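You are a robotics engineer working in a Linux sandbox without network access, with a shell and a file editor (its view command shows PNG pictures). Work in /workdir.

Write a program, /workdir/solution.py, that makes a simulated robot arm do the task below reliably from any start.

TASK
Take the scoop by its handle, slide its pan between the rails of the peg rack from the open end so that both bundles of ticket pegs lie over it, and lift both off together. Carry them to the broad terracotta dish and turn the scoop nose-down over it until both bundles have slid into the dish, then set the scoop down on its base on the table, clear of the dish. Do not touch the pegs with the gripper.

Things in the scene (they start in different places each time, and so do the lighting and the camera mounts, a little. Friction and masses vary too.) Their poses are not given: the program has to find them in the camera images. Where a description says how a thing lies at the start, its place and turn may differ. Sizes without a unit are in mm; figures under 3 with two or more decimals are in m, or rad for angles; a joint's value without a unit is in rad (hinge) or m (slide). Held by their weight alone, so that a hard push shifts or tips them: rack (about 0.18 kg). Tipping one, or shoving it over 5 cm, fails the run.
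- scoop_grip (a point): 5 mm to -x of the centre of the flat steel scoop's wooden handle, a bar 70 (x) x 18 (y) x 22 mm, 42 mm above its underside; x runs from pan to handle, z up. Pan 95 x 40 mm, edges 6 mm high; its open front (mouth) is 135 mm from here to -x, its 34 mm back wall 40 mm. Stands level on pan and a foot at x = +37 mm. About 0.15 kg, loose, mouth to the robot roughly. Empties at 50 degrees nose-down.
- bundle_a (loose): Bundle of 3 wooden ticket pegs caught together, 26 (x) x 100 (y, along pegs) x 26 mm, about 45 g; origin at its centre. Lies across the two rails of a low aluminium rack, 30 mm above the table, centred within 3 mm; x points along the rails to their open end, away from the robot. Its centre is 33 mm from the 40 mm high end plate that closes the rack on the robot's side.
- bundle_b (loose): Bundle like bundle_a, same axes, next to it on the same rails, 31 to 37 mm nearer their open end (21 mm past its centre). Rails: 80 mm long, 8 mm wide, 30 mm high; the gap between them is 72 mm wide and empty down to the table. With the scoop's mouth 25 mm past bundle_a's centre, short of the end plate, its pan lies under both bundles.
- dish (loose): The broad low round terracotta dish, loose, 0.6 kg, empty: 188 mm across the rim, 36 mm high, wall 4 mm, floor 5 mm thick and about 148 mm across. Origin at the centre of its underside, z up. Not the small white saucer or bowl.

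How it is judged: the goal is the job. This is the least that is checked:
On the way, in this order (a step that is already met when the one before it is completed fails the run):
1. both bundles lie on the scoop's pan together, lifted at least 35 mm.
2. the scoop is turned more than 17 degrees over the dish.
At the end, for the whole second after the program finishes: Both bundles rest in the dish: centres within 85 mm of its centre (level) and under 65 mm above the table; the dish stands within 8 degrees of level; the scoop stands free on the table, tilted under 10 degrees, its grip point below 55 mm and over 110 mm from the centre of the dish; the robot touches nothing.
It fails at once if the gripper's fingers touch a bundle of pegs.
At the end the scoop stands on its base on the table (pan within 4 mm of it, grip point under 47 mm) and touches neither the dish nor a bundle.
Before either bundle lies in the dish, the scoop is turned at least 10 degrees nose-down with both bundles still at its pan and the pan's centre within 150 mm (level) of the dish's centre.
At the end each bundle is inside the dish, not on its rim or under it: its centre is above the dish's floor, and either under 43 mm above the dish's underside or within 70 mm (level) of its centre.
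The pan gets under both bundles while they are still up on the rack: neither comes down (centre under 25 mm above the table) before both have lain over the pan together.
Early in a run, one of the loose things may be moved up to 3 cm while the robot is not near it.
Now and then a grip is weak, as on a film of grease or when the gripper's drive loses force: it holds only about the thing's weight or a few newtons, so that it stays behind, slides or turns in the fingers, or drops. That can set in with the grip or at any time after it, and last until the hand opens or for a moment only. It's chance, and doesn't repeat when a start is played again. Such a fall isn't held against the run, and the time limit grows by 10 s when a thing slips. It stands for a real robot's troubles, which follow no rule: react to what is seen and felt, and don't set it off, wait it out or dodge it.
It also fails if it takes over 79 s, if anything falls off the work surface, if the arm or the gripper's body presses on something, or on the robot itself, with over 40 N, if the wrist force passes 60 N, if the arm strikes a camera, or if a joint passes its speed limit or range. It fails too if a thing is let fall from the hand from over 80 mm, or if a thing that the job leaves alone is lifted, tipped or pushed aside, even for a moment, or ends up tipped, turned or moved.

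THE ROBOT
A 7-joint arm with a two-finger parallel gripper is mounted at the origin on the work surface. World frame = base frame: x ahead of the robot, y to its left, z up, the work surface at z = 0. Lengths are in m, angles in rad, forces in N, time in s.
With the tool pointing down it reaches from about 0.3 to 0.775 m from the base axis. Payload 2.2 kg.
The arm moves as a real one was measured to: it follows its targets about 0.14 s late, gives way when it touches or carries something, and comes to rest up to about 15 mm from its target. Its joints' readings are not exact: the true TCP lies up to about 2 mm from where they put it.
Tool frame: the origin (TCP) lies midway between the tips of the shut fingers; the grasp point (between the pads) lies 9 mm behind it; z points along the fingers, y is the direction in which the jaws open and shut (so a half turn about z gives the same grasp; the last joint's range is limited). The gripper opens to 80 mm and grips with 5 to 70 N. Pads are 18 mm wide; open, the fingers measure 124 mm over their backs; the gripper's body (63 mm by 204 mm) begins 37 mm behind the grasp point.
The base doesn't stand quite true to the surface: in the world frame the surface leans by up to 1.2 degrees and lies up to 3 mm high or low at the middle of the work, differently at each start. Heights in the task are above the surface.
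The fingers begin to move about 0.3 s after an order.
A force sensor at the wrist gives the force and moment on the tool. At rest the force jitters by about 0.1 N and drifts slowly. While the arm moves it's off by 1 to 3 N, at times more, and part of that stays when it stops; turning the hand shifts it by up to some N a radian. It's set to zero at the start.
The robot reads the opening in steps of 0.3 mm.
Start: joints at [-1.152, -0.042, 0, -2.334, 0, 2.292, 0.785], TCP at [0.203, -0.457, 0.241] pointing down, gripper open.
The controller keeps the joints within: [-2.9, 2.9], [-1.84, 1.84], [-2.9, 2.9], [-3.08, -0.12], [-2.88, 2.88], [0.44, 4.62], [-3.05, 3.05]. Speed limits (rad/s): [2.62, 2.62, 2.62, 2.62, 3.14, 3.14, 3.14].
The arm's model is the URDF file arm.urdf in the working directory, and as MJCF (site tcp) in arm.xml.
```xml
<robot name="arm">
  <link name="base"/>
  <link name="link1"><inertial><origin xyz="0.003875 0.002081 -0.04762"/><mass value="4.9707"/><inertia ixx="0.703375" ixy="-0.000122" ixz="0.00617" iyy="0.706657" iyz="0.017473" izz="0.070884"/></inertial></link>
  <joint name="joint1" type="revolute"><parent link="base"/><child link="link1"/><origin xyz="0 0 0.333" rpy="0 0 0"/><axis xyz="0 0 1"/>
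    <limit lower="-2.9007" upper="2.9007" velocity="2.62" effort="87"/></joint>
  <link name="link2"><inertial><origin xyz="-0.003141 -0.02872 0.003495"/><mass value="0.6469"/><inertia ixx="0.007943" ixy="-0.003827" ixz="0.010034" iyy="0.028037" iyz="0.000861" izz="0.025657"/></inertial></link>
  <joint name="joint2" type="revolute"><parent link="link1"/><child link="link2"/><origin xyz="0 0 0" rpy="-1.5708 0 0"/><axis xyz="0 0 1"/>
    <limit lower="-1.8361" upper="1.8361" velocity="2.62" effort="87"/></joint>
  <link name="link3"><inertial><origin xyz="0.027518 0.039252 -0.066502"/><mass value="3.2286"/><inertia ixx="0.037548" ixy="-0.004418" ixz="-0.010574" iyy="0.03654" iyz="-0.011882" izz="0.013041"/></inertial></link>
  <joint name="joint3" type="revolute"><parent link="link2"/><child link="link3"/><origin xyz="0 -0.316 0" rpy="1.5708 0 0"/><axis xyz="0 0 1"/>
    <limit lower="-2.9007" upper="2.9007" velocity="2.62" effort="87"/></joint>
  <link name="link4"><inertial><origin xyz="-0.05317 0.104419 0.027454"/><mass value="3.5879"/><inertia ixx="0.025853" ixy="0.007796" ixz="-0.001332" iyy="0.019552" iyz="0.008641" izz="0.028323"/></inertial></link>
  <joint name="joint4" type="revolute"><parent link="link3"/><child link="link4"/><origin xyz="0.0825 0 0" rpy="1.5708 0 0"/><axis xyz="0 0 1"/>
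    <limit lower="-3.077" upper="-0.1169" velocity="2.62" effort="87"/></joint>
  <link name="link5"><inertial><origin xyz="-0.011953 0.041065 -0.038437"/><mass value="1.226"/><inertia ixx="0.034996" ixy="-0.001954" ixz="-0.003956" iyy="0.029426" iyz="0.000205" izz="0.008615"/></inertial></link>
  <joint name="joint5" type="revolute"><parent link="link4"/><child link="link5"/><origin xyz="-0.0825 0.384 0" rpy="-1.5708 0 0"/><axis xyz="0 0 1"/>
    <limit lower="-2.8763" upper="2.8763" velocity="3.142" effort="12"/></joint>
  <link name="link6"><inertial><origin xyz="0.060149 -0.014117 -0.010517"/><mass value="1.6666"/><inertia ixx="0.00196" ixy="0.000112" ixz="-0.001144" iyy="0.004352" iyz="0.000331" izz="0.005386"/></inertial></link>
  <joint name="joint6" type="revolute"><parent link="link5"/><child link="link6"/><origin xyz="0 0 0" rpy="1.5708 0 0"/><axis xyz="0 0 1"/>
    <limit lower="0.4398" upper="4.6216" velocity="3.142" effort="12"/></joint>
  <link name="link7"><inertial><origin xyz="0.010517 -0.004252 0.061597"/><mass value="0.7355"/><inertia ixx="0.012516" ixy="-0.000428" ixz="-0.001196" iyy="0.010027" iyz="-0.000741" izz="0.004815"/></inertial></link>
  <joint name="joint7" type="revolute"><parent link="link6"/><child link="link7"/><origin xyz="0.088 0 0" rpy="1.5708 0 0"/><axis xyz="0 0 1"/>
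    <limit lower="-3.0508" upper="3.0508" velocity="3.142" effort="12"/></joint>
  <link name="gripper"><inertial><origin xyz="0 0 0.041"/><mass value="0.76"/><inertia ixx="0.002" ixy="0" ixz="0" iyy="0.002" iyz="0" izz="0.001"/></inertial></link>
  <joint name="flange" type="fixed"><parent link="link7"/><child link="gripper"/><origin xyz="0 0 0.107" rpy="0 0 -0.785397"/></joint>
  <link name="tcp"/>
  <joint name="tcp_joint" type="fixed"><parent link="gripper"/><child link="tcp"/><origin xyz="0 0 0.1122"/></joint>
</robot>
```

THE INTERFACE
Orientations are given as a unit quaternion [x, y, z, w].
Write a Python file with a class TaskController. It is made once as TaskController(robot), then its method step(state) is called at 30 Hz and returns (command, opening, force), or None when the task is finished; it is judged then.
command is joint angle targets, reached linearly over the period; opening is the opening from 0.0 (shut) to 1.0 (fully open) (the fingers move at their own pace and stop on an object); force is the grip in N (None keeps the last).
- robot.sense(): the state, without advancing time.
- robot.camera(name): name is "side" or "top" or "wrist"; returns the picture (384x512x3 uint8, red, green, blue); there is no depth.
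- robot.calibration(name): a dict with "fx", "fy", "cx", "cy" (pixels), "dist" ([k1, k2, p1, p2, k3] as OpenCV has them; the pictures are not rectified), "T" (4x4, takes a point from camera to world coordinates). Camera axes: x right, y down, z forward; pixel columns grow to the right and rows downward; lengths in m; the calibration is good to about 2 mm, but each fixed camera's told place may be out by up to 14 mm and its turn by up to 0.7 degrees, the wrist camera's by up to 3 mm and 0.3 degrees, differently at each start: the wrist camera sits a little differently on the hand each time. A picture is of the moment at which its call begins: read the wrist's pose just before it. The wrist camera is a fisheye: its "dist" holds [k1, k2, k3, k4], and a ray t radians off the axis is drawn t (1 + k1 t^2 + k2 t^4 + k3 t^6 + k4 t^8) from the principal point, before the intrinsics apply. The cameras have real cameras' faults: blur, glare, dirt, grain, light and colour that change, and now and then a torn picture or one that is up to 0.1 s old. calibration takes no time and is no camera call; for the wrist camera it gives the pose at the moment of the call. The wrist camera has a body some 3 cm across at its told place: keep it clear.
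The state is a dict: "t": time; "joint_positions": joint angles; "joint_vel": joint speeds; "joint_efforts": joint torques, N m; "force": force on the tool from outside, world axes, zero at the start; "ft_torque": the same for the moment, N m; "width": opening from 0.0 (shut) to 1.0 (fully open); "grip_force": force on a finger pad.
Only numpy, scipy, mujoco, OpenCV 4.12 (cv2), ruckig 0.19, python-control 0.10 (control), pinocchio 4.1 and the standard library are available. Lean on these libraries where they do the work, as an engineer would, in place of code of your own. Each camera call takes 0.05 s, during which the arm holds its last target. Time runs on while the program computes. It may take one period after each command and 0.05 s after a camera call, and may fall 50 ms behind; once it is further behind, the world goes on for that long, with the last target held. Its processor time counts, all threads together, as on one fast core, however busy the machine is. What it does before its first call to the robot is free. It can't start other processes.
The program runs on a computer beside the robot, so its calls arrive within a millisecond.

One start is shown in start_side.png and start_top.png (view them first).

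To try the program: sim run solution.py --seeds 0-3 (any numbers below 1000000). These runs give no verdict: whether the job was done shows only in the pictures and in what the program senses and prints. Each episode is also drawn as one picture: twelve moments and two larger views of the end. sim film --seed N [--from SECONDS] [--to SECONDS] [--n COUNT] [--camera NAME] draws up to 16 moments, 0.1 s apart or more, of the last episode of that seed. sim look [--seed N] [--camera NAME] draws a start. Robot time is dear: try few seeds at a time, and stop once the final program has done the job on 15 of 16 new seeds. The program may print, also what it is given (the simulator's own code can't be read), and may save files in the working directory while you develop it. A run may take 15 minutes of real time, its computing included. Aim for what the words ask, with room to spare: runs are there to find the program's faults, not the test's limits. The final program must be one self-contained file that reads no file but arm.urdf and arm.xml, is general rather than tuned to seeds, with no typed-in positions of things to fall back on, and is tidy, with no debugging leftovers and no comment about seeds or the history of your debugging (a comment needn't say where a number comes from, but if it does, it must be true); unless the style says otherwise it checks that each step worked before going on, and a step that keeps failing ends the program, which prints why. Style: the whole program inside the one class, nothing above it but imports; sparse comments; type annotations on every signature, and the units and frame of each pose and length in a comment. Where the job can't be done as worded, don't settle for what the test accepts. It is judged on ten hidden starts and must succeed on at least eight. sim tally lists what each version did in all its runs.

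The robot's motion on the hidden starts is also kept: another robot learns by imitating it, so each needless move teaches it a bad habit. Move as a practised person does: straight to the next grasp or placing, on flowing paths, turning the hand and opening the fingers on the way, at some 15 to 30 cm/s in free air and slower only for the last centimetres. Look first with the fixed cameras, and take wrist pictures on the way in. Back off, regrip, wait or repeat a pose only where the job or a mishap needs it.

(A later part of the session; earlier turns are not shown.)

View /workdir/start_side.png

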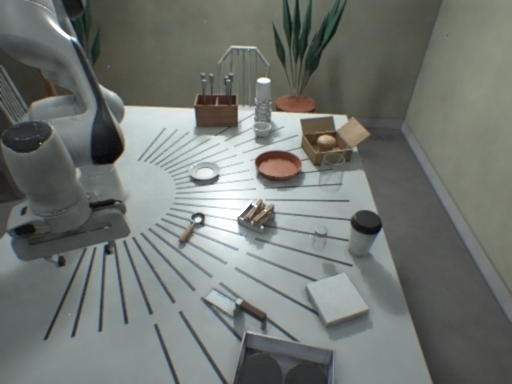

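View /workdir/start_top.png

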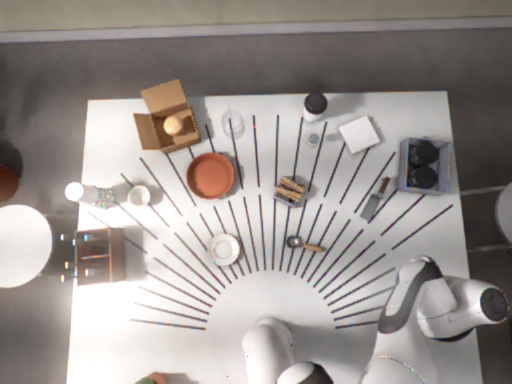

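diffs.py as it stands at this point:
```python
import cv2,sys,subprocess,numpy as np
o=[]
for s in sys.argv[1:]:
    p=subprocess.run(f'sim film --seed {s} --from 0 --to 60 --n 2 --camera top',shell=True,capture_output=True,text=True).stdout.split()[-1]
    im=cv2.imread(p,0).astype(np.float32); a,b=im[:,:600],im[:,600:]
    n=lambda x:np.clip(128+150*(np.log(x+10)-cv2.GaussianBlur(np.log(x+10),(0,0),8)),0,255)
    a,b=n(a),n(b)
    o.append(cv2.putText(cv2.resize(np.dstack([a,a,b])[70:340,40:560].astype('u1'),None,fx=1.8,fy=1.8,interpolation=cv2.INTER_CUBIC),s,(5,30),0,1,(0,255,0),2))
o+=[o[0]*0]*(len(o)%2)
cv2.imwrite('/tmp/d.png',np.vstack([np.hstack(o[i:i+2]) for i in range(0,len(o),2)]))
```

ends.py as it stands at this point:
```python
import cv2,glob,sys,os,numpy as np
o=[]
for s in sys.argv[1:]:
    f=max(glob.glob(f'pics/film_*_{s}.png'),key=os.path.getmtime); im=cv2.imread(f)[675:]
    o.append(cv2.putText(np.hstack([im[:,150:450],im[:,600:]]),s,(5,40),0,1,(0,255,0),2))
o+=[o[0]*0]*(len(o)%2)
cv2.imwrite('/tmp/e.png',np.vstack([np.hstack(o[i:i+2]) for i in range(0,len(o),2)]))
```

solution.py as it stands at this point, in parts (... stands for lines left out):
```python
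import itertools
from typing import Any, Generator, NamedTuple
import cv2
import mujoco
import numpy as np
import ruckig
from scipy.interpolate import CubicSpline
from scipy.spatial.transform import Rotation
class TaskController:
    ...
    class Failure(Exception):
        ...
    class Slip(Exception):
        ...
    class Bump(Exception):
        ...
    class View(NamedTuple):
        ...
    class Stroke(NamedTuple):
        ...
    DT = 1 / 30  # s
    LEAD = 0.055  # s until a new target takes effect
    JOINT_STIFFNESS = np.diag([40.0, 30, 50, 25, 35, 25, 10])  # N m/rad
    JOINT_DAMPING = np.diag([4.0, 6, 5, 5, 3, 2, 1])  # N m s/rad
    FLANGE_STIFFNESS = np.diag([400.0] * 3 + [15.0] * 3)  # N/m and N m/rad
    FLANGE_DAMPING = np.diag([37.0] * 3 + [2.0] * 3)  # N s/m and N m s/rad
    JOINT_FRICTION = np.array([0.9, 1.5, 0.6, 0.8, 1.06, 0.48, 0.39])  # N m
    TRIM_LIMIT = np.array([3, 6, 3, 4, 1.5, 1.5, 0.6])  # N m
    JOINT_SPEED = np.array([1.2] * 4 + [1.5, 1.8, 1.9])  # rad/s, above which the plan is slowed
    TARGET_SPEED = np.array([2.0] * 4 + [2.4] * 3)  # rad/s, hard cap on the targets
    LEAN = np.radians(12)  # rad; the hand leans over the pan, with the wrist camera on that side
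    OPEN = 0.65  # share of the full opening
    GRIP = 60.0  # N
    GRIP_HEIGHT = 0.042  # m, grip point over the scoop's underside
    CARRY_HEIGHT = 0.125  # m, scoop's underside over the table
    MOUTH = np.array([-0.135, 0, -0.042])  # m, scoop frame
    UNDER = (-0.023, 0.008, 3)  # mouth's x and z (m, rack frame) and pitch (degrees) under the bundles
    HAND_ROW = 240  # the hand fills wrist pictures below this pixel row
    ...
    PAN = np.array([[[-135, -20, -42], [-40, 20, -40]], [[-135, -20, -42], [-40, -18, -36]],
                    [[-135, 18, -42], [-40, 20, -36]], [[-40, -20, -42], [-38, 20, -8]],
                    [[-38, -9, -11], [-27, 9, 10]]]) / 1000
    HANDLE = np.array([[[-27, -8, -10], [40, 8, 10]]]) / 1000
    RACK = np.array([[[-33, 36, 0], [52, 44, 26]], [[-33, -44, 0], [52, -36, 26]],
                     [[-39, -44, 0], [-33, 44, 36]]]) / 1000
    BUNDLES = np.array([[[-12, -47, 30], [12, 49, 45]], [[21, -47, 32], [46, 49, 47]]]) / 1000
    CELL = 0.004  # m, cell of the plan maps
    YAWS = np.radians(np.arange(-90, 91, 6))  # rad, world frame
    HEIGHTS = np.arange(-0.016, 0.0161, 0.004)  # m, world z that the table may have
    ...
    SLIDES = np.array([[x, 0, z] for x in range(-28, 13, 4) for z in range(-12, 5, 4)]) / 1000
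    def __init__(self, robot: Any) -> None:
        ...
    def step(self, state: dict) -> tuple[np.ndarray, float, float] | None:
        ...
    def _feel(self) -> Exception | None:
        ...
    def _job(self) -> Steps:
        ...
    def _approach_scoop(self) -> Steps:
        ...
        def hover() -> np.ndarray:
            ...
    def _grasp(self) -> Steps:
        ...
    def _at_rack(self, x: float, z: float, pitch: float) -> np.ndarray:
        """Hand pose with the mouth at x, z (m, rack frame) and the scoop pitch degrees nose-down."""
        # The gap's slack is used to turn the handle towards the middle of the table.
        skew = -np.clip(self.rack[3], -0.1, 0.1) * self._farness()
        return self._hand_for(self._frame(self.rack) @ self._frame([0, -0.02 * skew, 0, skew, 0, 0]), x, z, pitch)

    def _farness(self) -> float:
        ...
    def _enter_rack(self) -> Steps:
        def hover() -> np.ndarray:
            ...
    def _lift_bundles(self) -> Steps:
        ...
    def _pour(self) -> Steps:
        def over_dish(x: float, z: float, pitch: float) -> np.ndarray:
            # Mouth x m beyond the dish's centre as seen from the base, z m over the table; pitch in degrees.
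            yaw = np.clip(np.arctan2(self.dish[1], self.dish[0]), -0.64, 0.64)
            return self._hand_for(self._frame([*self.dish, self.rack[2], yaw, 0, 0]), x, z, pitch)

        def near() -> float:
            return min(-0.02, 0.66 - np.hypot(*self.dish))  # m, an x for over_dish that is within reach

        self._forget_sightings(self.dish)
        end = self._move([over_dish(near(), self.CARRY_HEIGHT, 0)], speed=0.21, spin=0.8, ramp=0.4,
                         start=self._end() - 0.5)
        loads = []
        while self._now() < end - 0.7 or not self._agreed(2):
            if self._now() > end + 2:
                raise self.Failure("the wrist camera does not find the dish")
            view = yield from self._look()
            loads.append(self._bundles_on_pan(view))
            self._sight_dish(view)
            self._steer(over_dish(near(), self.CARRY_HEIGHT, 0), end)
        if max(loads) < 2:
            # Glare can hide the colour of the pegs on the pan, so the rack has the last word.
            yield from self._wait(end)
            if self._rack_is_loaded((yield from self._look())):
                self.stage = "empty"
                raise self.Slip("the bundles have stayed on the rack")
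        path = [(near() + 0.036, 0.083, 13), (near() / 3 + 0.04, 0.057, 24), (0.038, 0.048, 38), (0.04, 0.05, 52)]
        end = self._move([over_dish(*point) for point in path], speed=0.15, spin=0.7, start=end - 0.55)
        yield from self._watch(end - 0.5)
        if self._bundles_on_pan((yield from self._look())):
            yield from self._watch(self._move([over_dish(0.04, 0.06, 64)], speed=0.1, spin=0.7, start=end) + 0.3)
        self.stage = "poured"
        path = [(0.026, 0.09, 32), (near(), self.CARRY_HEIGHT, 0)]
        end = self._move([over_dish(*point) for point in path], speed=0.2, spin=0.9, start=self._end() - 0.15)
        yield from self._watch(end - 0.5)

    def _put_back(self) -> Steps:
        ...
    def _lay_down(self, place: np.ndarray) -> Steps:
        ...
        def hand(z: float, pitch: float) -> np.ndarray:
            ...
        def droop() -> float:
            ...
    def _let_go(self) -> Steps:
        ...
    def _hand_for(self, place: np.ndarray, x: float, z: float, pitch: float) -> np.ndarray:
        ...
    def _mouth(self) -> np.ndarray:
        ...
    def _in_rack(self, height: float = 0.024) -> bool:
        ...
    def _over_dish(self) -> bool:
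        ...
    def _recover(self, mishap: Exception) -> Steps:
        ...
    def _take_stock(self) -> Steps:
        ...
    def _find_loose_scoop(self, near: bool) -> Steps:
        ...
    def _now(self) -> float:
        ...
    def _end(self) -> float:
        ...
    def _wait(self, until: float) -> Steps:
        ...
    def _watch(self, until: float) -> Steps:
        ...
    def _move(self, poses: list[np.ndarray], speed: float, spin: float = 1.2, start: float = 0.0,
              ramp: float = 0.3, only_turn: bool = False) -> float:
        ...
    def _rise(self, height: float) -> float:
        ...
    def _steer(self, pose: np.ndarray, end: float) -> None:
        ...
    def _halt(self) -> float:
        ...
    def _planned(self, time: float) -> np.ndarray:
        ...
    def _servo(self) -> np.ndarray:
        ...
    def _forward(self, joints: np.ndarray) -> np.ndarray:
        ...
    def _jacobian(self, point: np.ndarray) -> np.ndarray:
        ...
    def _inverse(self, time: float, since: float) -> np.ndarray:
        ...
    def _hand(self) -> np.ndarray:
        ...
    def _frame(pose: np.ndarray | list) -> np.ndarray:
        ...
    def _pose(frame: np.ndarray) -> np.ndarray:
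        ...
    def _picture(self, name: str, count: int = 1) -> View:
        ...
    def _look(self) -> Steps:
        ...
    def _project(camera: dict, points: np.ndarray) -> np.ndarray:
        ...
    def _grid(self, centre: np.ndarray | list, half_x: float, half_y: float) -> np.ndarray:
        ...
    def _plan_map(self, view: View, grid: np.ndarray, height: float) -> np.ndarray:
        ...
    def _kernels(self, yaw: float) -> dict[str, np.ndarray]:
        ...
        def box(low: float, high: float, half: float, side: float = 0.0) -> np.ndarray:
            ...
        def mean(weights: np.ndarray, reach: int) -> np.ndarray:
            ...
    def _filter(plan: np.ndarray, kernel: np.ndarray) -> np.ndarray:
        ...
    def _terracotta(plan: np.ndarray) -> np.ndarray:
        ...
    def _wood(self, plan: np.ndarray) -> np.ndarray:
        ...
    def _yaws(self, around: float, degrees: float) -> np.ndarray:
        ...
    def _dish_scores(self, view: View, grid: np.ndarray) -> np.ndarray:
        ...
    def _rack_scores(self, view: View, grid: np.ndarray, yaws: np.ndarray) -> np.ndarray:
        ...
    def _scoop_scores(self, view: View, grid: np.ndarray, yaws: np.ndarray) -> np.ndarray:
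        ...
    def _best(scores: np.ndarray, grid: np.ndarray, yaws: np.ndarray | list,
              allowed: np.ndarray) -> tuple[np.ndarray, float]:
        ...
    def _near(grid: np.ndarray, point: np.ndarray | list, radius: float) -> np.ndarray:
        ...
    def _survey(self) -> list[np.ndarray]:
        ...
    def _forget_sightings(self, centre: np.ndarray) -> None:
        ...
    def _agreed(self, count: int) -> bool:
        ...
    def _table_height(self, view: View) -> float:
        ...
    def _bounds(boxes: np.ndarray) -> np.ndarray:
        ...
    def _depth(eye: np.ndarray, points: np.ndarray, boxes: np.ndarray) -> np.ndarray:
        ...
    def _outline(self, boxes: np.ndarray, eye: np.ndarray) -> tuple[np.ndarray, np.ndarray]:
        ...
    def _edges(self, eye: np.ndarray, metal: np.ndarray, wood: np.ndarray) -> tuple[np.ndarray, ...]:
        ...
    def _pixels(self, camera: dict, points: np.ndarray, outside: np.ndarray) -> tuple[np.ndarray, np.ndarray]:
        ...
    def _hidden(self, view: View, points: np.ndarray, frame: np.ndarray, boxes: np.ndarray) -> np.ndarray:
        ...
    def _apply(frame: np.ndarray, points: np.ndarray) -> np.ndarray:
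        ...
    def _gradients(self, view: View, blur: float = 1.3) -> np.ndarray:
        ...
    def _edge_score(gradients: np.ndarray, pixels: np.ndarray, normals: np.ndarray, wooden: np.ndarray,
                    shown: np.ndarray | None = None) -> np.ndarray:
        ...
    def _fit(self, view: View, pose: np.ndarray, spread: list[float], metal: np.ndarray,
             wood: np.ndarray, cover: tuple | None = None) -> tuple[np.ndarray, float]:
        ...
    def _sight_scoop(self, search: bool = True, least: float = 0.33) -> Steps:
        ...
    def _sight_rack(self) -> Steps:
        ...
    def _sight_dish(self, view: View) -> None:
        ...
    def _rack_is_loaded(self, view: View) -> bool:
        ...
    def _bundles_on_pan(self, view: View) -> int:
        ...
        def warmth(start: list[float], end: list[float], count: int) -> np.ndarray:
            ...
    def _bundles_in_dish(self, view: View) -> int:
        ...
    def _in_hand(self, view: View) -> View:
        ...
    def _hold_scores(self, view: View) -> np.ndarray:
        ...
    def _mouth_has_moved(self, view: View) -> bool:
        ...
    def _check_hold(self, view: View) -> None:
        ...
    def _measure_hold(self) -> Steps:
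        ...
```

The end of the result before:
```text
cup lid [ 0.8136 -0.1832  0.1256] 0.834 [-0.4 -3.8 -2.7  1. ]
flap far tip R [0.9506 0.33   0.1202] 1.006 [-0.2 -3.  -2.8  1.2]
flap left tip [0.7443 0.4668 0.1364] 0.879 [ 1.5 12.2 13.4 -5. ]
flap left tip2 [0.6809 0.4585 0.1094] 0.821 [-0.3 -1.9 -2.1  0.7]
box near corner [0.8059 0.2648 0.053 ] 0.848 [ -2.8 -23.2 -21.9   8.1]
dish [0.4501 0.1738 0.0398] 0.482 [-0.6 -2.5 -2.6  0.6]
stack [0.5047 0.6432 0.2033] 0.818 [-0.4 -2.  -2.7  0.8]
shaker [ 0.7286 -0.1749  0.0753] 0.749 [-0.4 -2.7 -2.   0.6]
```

```bash
cd /workdir && python - <<'E'
for f in ('solution.py','soldbg.py'):
    s=open(f).read()
    a='''            yaw = np.clip(np.arctan2(self.dish[1], self.dish[0]), -0.64, 0.64)
'''
    assert s.count(a)==1
    s=s.replace(a,a+'''            # Behind a far dish the scoop's foot is over the things along the table's edge, so it is kept high.
            foot = np.interp(np.hypot(*self.dish), [0.53, 0.58], [0.12, 0.153])  # m over the table
            z = max(z, foot - 0.172 * np.sin(np.radians(pitch)))
''')
    open(f,'w').write(s)
E
awk 'length>120' solution.py; sim run solution.py --seeds 303-303;  sim tally | tail -1; python diffs.py 303; python ends.py 303
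```

View /tmp/d.png

```text
seed 303: ran (23.08 s, 0.25 s of it while the program computed)
  peaks (forces smoothed over 0.04 s; joint_speed as a share of its limit): {'wrist_N': 3.5, 'joint_speed': 0.55}
  printed:
    At 5.5 s the grip has lost its force
seed 303 drawn, picture: /workdir/pics/film_75_303.png
1 run
version 21, solution.py as it stands: 1 runs, on seeds 303; peak wrist force 4 N, highest fall 56 mm, largest shift of a thing to be left alone 0 mm
```

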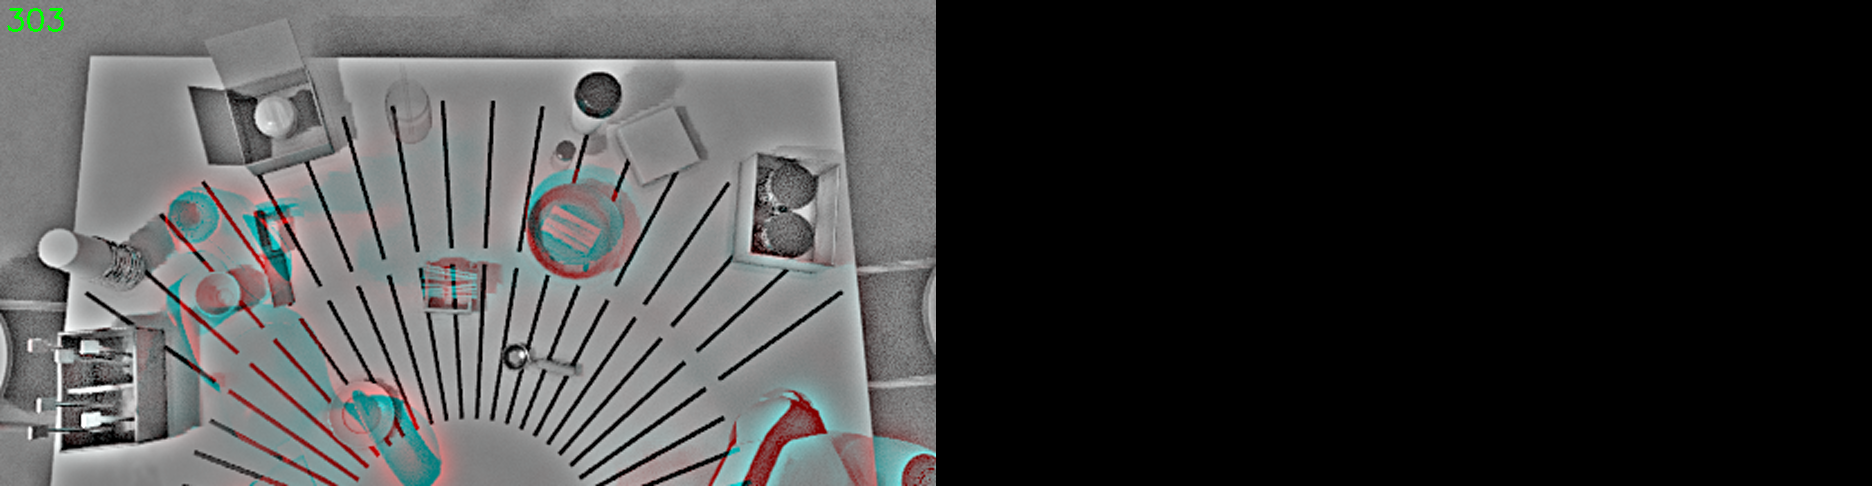

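```bash
cd /workdir && sim run solution.py --seeds 400-405 | grep -v drawn; python ends.py 400 401 402 403 404 405; sim tally | tail -1
```

View /tmp/e.png

```text
seed 400: ran (23.93 s, 0.23 s of it while the program computed)
  peaks (forces smoothed over 0.04 s; joint_speed as a share of its limit): {'wrist_N': 3.68, 'joint_speed': 0.64}
  printed:
    At 5.0 s the grip has lost its force
seed 401: ran (24.26 s, 0.34 s of it while the program computed)
  peaks (forces smoothed over 0.04 s; joint_speed as a share of its limit): {'wrist_N': 3.4, 'joint_speed': 0.61}
seed 402: ran (45.15 s, 0.35 s of it while the program computed)
  peaks (forces smoothed over 0.04 s; joint_speed as a share of its limit): {'wrist_N': 17.8, 'joint_speed': 0.65}
  printed:
    At 8.9 s the way is blocked
    At 21.1 s the way is blocked
seed 403: ran (19.69 s, 0.28 s of it while the program computed)
  peaks (forces smoothed over 0.04 s; joint_speed as a share of its limit): {'wrist_N': 3.33, 'joint_speed': 0.63}
seed 404: ran (18.77 s, 0.44 s of it while the program computed)
  peaks (forces smoothed over 0.04 s; joint_speed as a share of its limit): {'wrist_N': 3.56, 'joint_speed': 0.58}
seed 405: ran (26.8 s, 0.57 s of it while the program computed)
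  peaks (forces smoothed over 0.04 s; joint_speed as a share of its limit): {'wrist_N': 3.68, 'joint_speed': 0.65}
  printed:
    At 6.6 s the scoop has turned in the fingers
6 run
version 21, solution.py as it stands: 7 runs, on seeds 303,400-405; peak wrist force 18 N, highest fall 69 mm, largest shift of a thing to be left alone 8 mm
```

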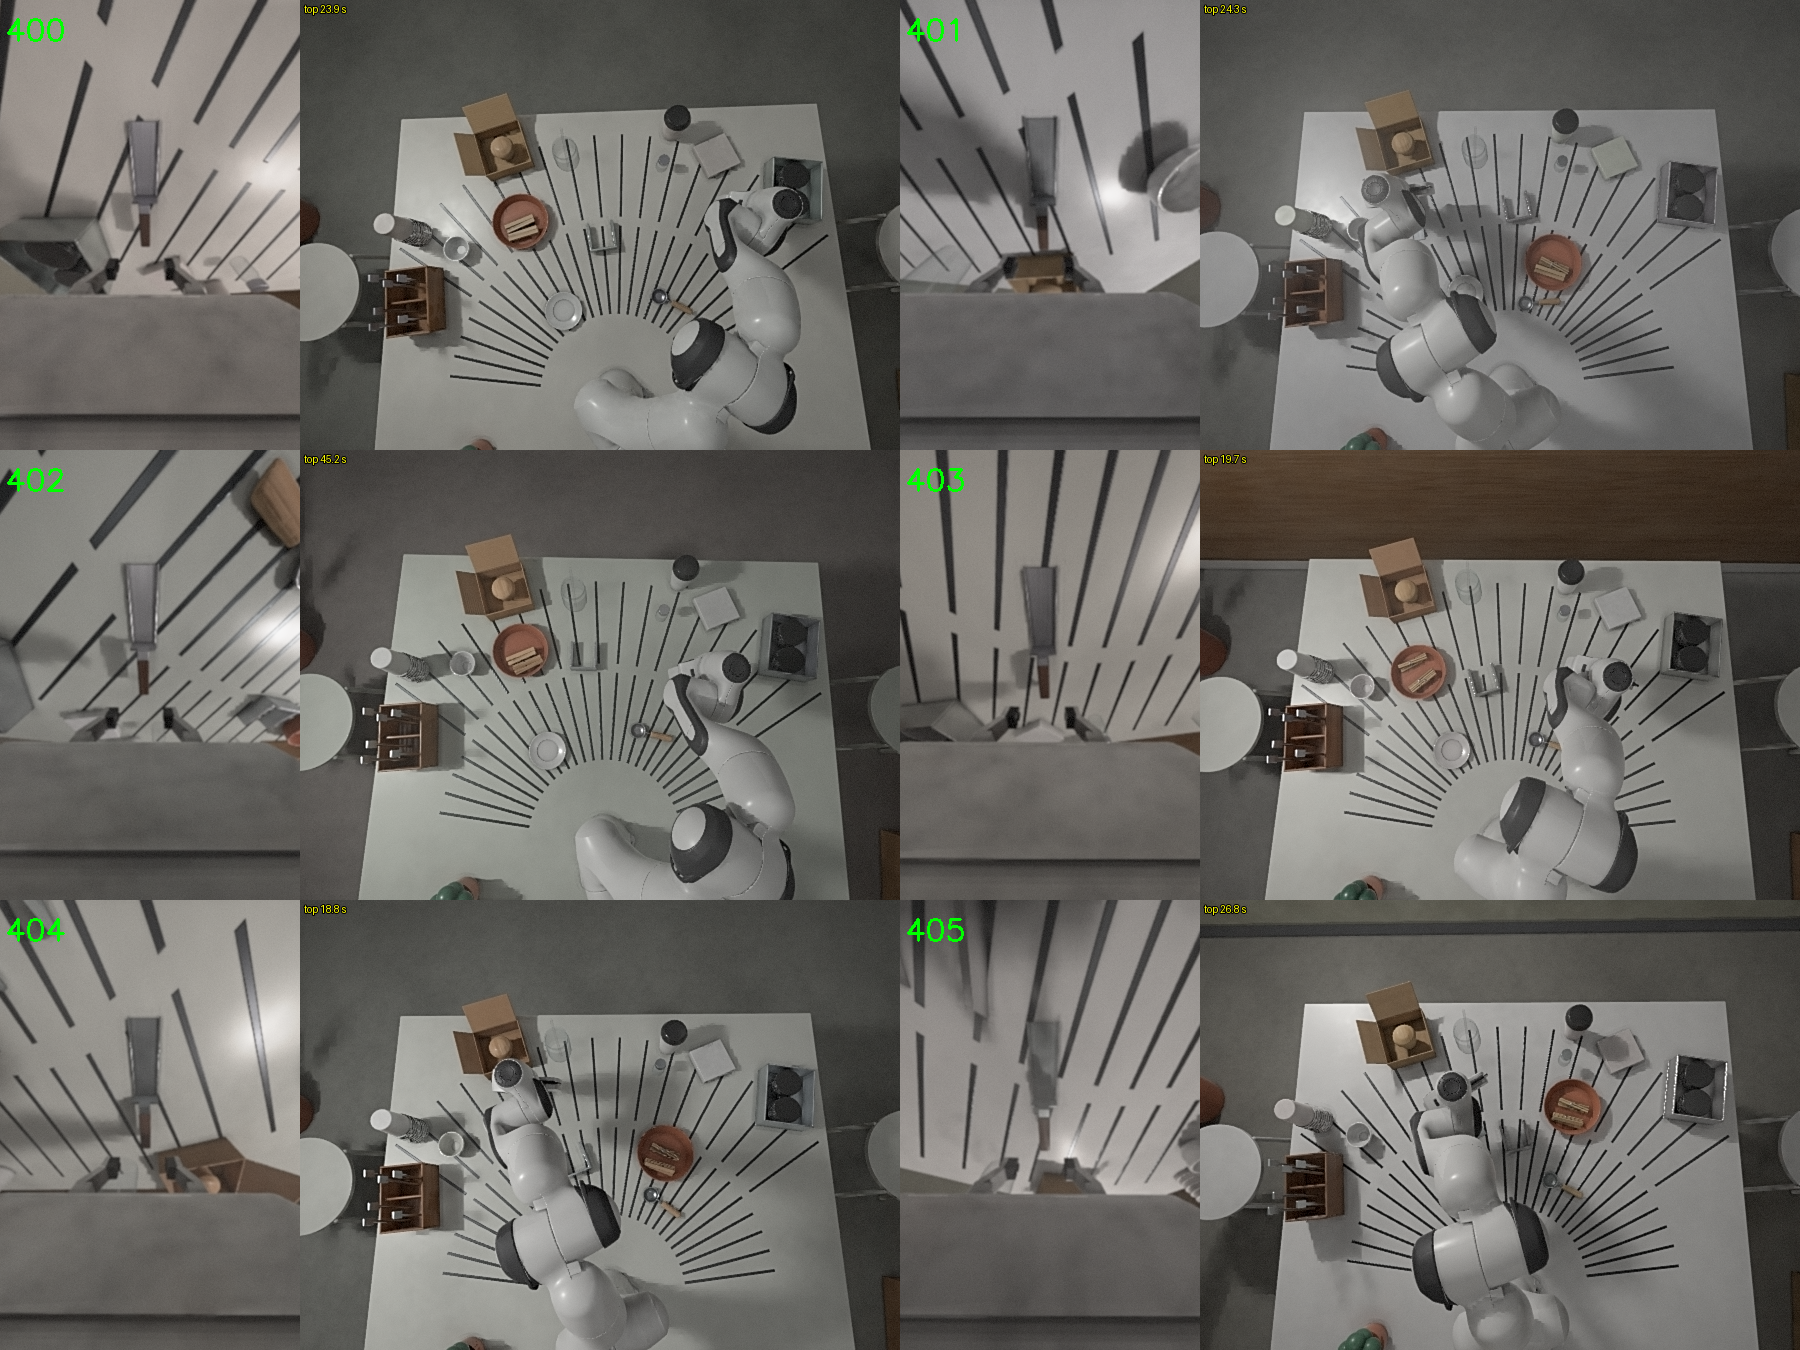

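```bash
cd /workdir && python diffs.py 400 401 402 403 404 405; sim film --seed 402 --from 7.8 --to 9.6 --n 12 --camera side >/dev/null; sim film --seed 402 --from 8.2 --to 9.3 --n 8 --camera wrist >/dev/null; python - <<'E'
import cv2,glob,os,numpy as np
f=sorted(glob.glob('/workdir/pics/part*'),key=os.path.getmtime)
b=cv2.imread(f[-2])
g=np.vstack([np.hstack([cv2.resize(b[r*225+50:r*225+160,c*300+100:c*300+240],None,fx=3,fy=3,interpolation=cv2.INTER_CUBIC) for c in range(4)]) for r in range(3)])
w=cv2.imread(f[-1]); w=cv2.resize(w,(g.shape[1],w.shape[0]*g.shape[1]//w.shape[1]))
cv2.imwrite('/tmp/g.png',np.vstack([g,w]))
E
```

View /tmp/d.png

View /tmp/g.png

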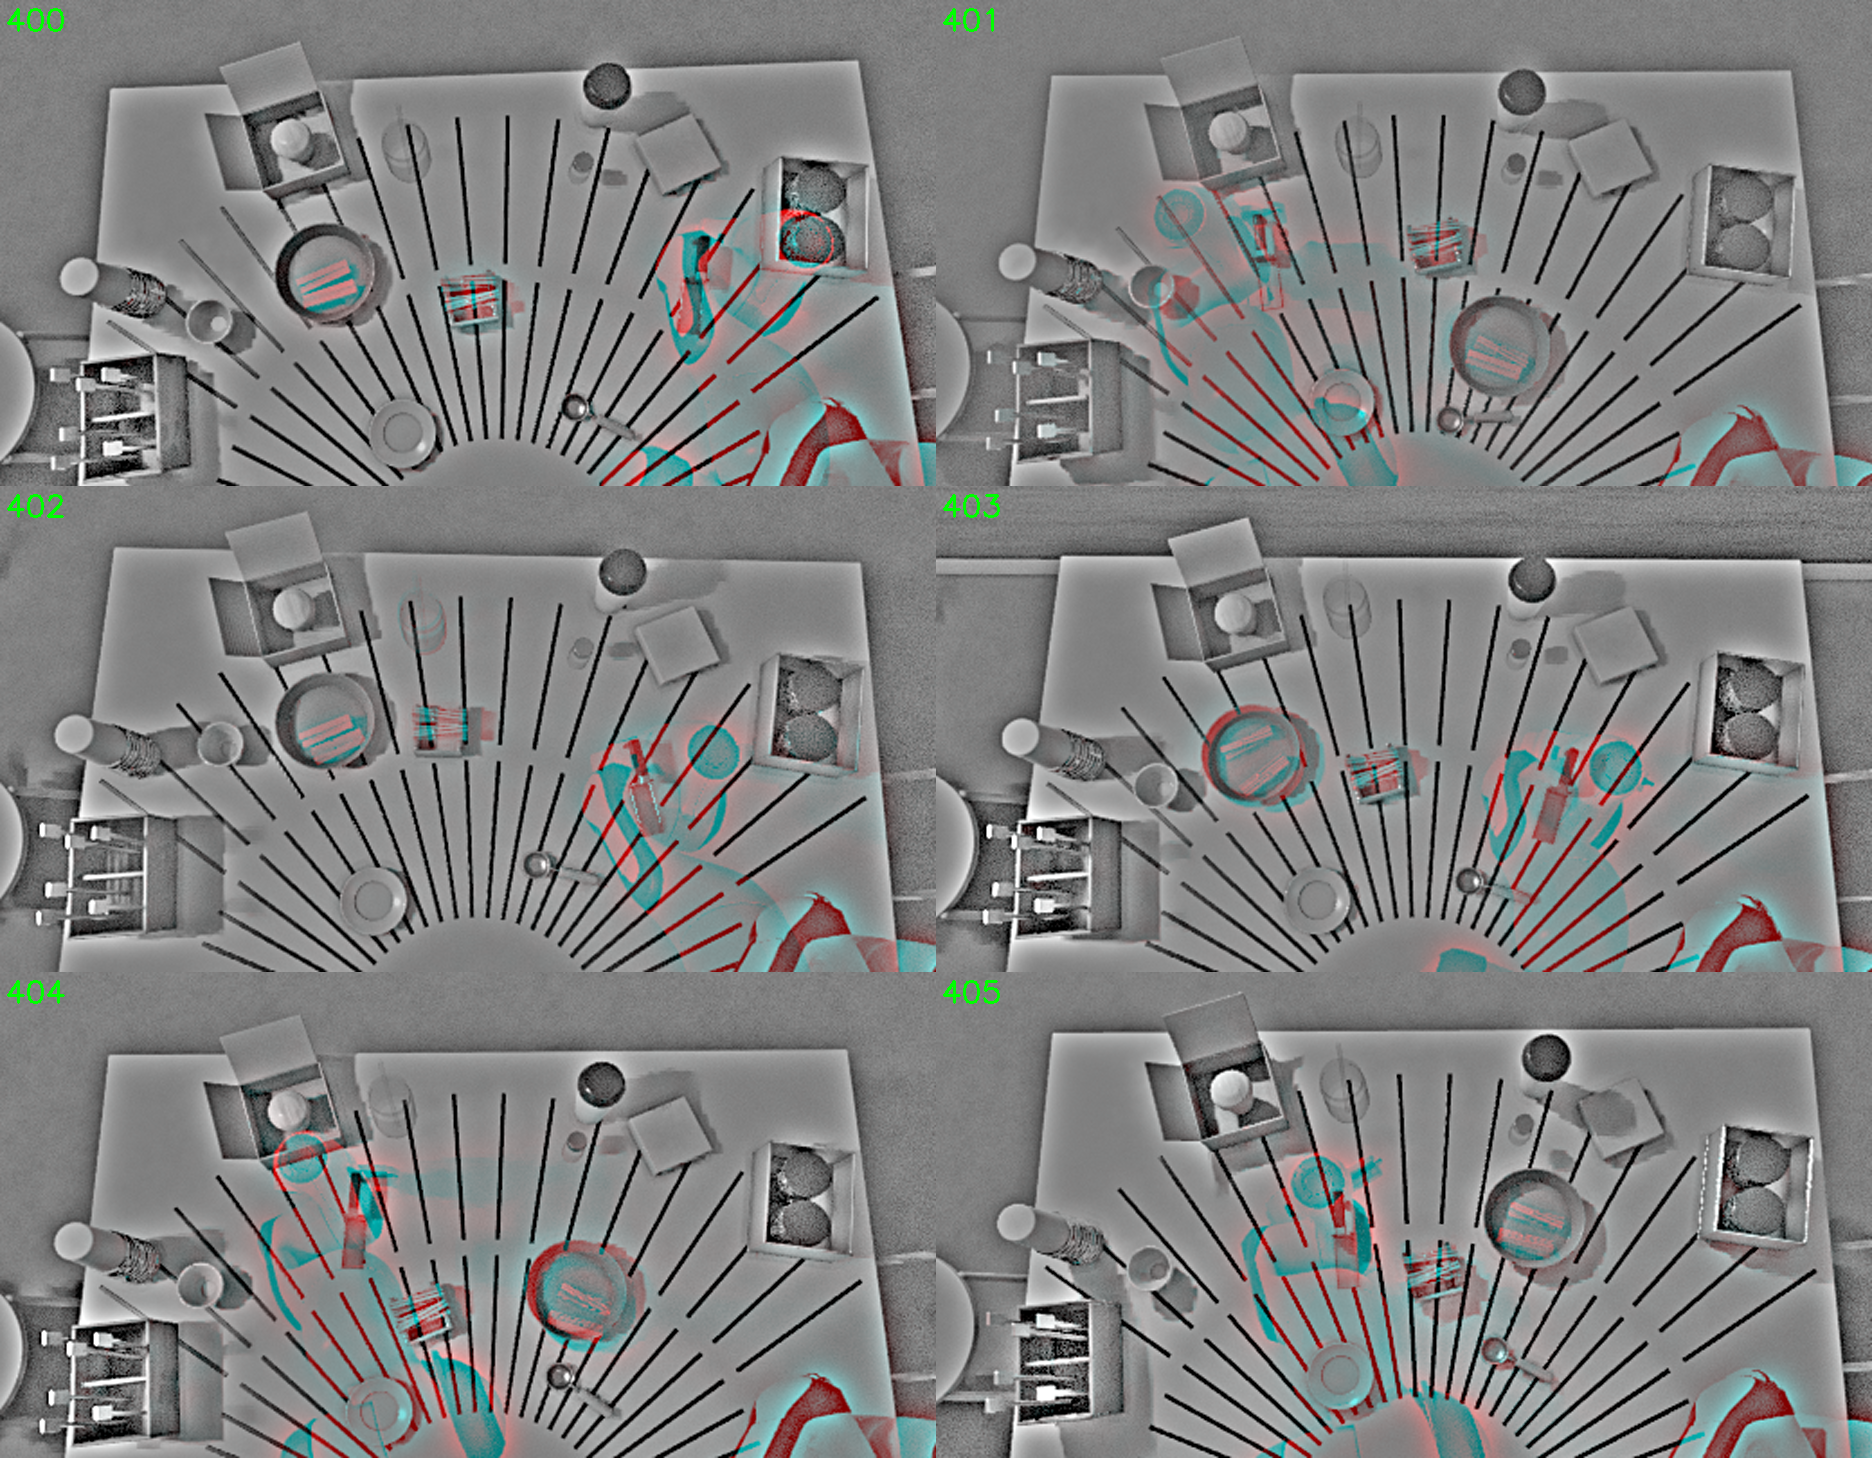

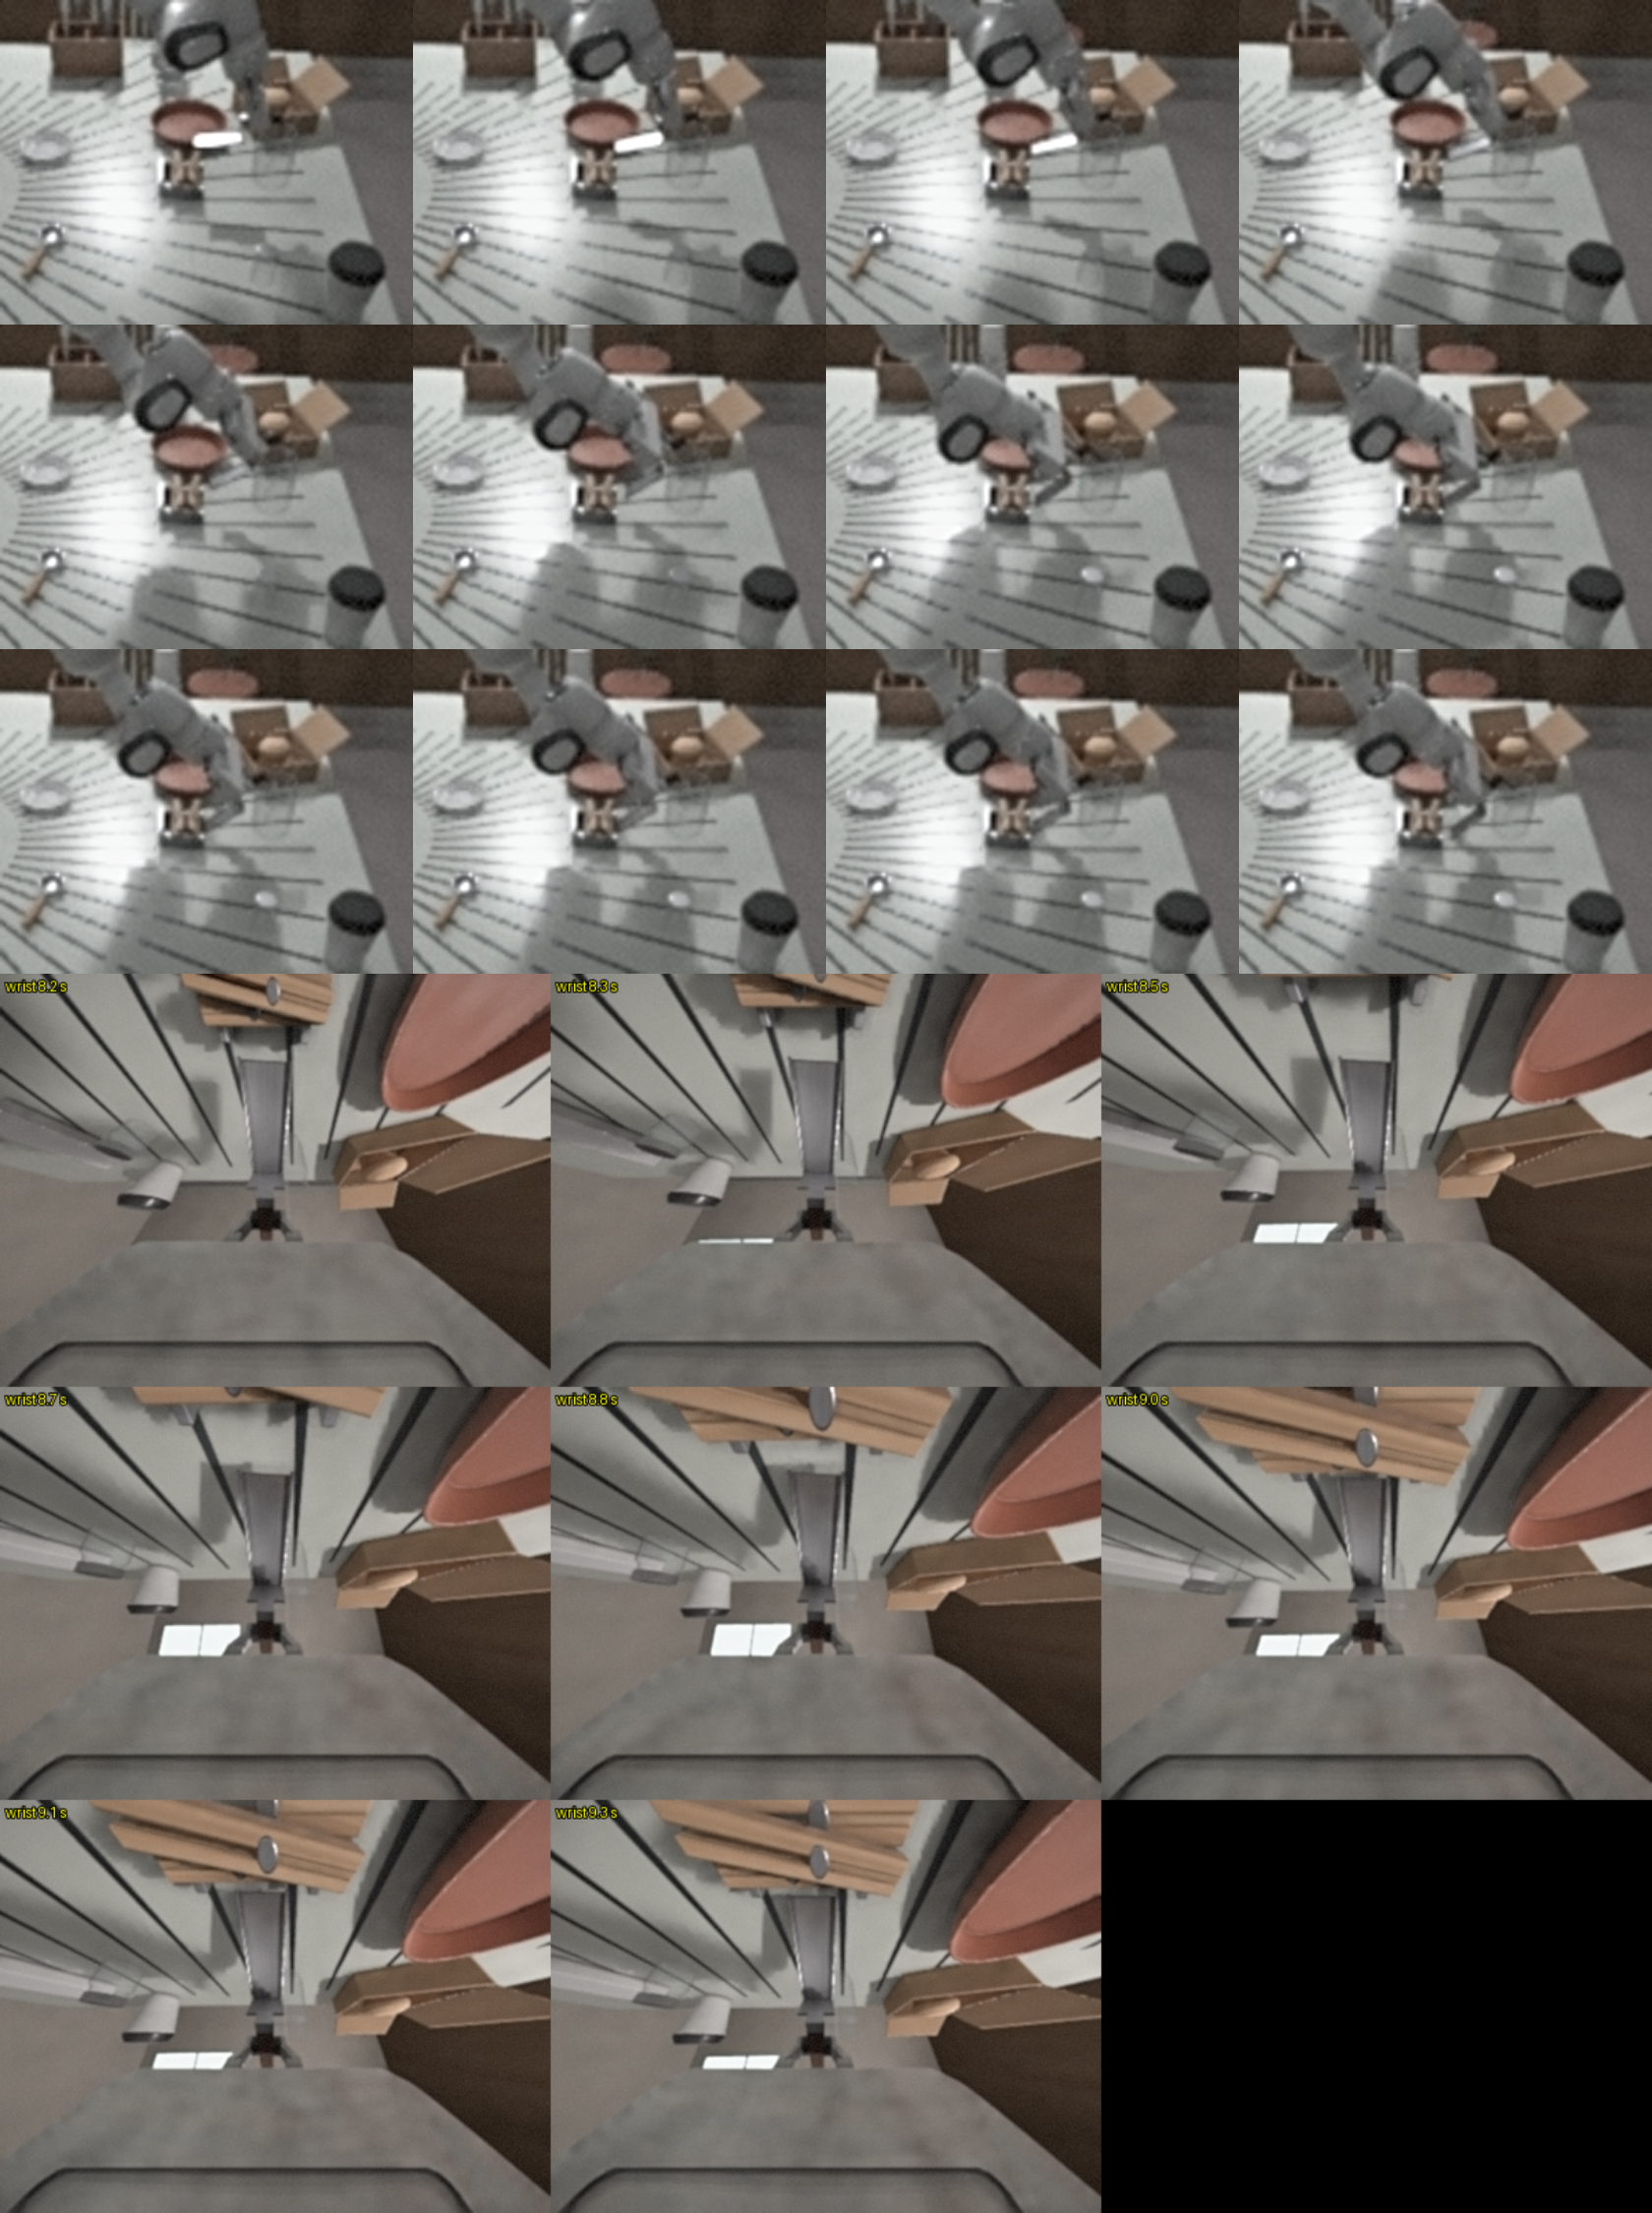

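```bash
cd /workdir && python - <<'E'
for f in ('solution.py','soldbg.py'):
    s=open(f).read()
    def rep(a,b):
        global s
        assert s.count(a)==1,a
        s=s.replace(a,b)
    rep('''        skew = -np.clip(self.rack[3], -0.1, 0.1) * self._farness()
        return self._hand_for(self._frame(self.rack) @ self._frame([0, -0.02 * skew, 0, skew, 0, 0]), x, z, pitch)
''','''        aside = self.rack[1] + 0.16 * np.sin(self.rack[3])  # m, world y of the handle's end
        skew = np.interp(aside, [-0.09, -0.04, 0.04, 0.09], [0.22, 0, 0, -0.22]) * self._farness()
        slot = self._frame(self.rack) @ self._frame([0.01 * abs(skew), -0.015 * skew, 0, skew, 0, 0])
        return self._hand_for(slot, x, z, pitch)
''')
    rep("[0.12, 0.153])","[0.12, 0.148])")
    rep("speed=0.15, spin=0.7, start=end - 0.55)","speed=0.15, spin=0.85, start=end - 0.55)")
    open(f,'w').write(s)
E
cat sweep2.py; sed -n 1,80p dry.py
```

```text
from sweep import *
PP=np.concatenate([np.stack(np.meshgrid(np.linspace(-.135,-.04,40),[-.02,.02],[-.042,-.036]),-1).reshape(-1,3)])
def one(i):
    g=np.random.default_rng(i); sg=g.choice([-1,1]); e=lambda a,b:np.clip(g.uniform(a-.1*(b-a),b+.1*(b-a)),a,b)
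    S=[(e(.46,.65),sg*e(.14,.38),e(-.33,.33)),(e(.42,.61),e(-.1,.13),e(-.35,.35)),(e(.37,.58),-sg*e(.18,.42))]
    L=run(S); H=L[:,24:40].reshape(-1,4,4); H=np.linalg.inv(TC._frame([*S[1][:2],0,S[1][2],0,0]))@H
    M=(H@np.r_[TC.MOUTH,1])[:,:3]; k=(abs(M[:,1])<.05)&(L[:,40]>0); end=np.argmax(k&(M[:,0]<-.018)&(M[:,2]<.02)); k&=np.arange(len(k))<=end
    P=np.einsum('tij,pj->tpi',H[k,:3,:3],PP)+H[k,None,:3,3]
    b=np.linalg.norm(np.maximum(np.maximum([-.013,.03]-P[...,::2],P[...,::2]-[.05,.056]),0),axis=-1).min()
    if end==0 or (abs(S[0][1]-S[1][1])<.13): return np.r_[S[1],9,9,9,9]
    low=(P[...,2]<.03)&(P[...,0]<.055)&(P[...,0]>-.04)
    return np.r_[S[1],1000*b,1000*P[...,2].min(),1000*(.036-abs(P[...,1][low]).max()),1000*(M[end:end+14,0].min()+.033)]
if __name__=='__main__':
    R=np.array(Pool(4).map(one,range(100))); print(np.percentile(R[:,3:],[0,5,50],axis=0)); print(R[np.argsort(R[:,4])[:4]])
from lib import *
import solution, sys, time
from surro import Arm
import matplotlib; matplotlib.use('Agg'); import matplotlib.pyplot as plt
class R:
    def __init__(s): s.a=Arm(np.array([-1.152,-0.042,0,-2.334,0,2.292,0.785]),14); s.w=1; s.log=[]
    def sense(s): return dict(t=s.a.d.time,joint_positions=s.a.d.qpos.copy(),joint_vel=s.a.d.qvel.copy(),width=s.w,grip_force=60*(s.w<.23),force=np.zeros(3),ft_torque=np.zeros(3))
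class C(solution.TaskController):
    def _survey(s): s.rack=np.array([*s.S[1][:2],0,s.S[1][2],0,0]); s.dish=np.array(s.S[2]); return [np.array([*s.S[0][:2],.042,s.S[0][2],0,0])]
    def _picture(s,n,c=1): s.robot.a.run(s.robot.a.c,30); s.state=s.robot.sense(); return s.View(None,{'T':s._hand()},s._hand())
    def _sight_scoop(s,search=True):
        yield from s._look(); yield; s.scoop[:2]+=(search and len(s.sightings)==0)*np.array([.01,-.01]); s.sightings.append(s.scoop.copy())
    def _sight_rack(s): yield from s._look(); yield; s.sightings.append(s.rack)
    def _sight_dish(s,v): s.sightings.append(s.dish)
    def _check_hold(s,v): pass
    def _bundles_on_pan(s,v): return 0 if s._pose(v.hand)[4]>.4 else 2
    def _bundles_in_dish(s,v): return 2
def run(S,cls=C):
    r=R(); c=cls(r); c.S=S; L=[]
    while 1:
        st=r.sense(); o=c.step(st)
        if o is None: break
        r.w+=np.clip(max(o[1],.225)-r.w,-.03,.03); r.a.load=2+1.8*(r.w<.23); r.a.run(o[0],20); st=r.sense(); c.state=st
        H=c._hand(); P=c._frame(c._planned(c._now())); P=P if st['joint_positions'][6]>-2.95 else H; M=np.r_[c.MOUTH,1]
        L.append(np.r_[st['t'],H[:3,3],(H@M-P@M)[:3],st['joint_positions'],st['joint_vel'],(H@M)[:3],H.ravel(),c.holding])
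    return np.array(L)
if __name__=='__main__':
  fig,ax=plt.subplots(4,3,figsize=(19,13))
  for k,S in enumerate([[(.6,-.33,.35),(.62,-.05,-.3),(.56,.4)],[(.6,.3,-.3),(.43,.1,.3),(.38,-.31)],[(.45,-.36,.3),(.5,0,0),(.4,.27)]]):
    t=time.process_time(); L=run(S); print(L[-1,0],time.process_time()-t,L[:,7:14].min(0),L[:,7:14].max(0),abs(L[:,14:21]).max(0))
    ax[0,k].plot(L[:,0],L[:,4:7]*1000); ax[1,k].plot(L[1:,0],np.linalg.norm(np.diff(L[:,1:4],axis=0),axis=1)/np.diff(L[:,0])); ax[2,k].plot(L[:,0],L[:,14:21]); ax[3,k].plot(L[:,0],L[:,[3,23]])
  for a in ax.ravel(): a.grid()
  plt.tight_layout(); plt.savefig('/tmp/b.png',dpi=95)
```

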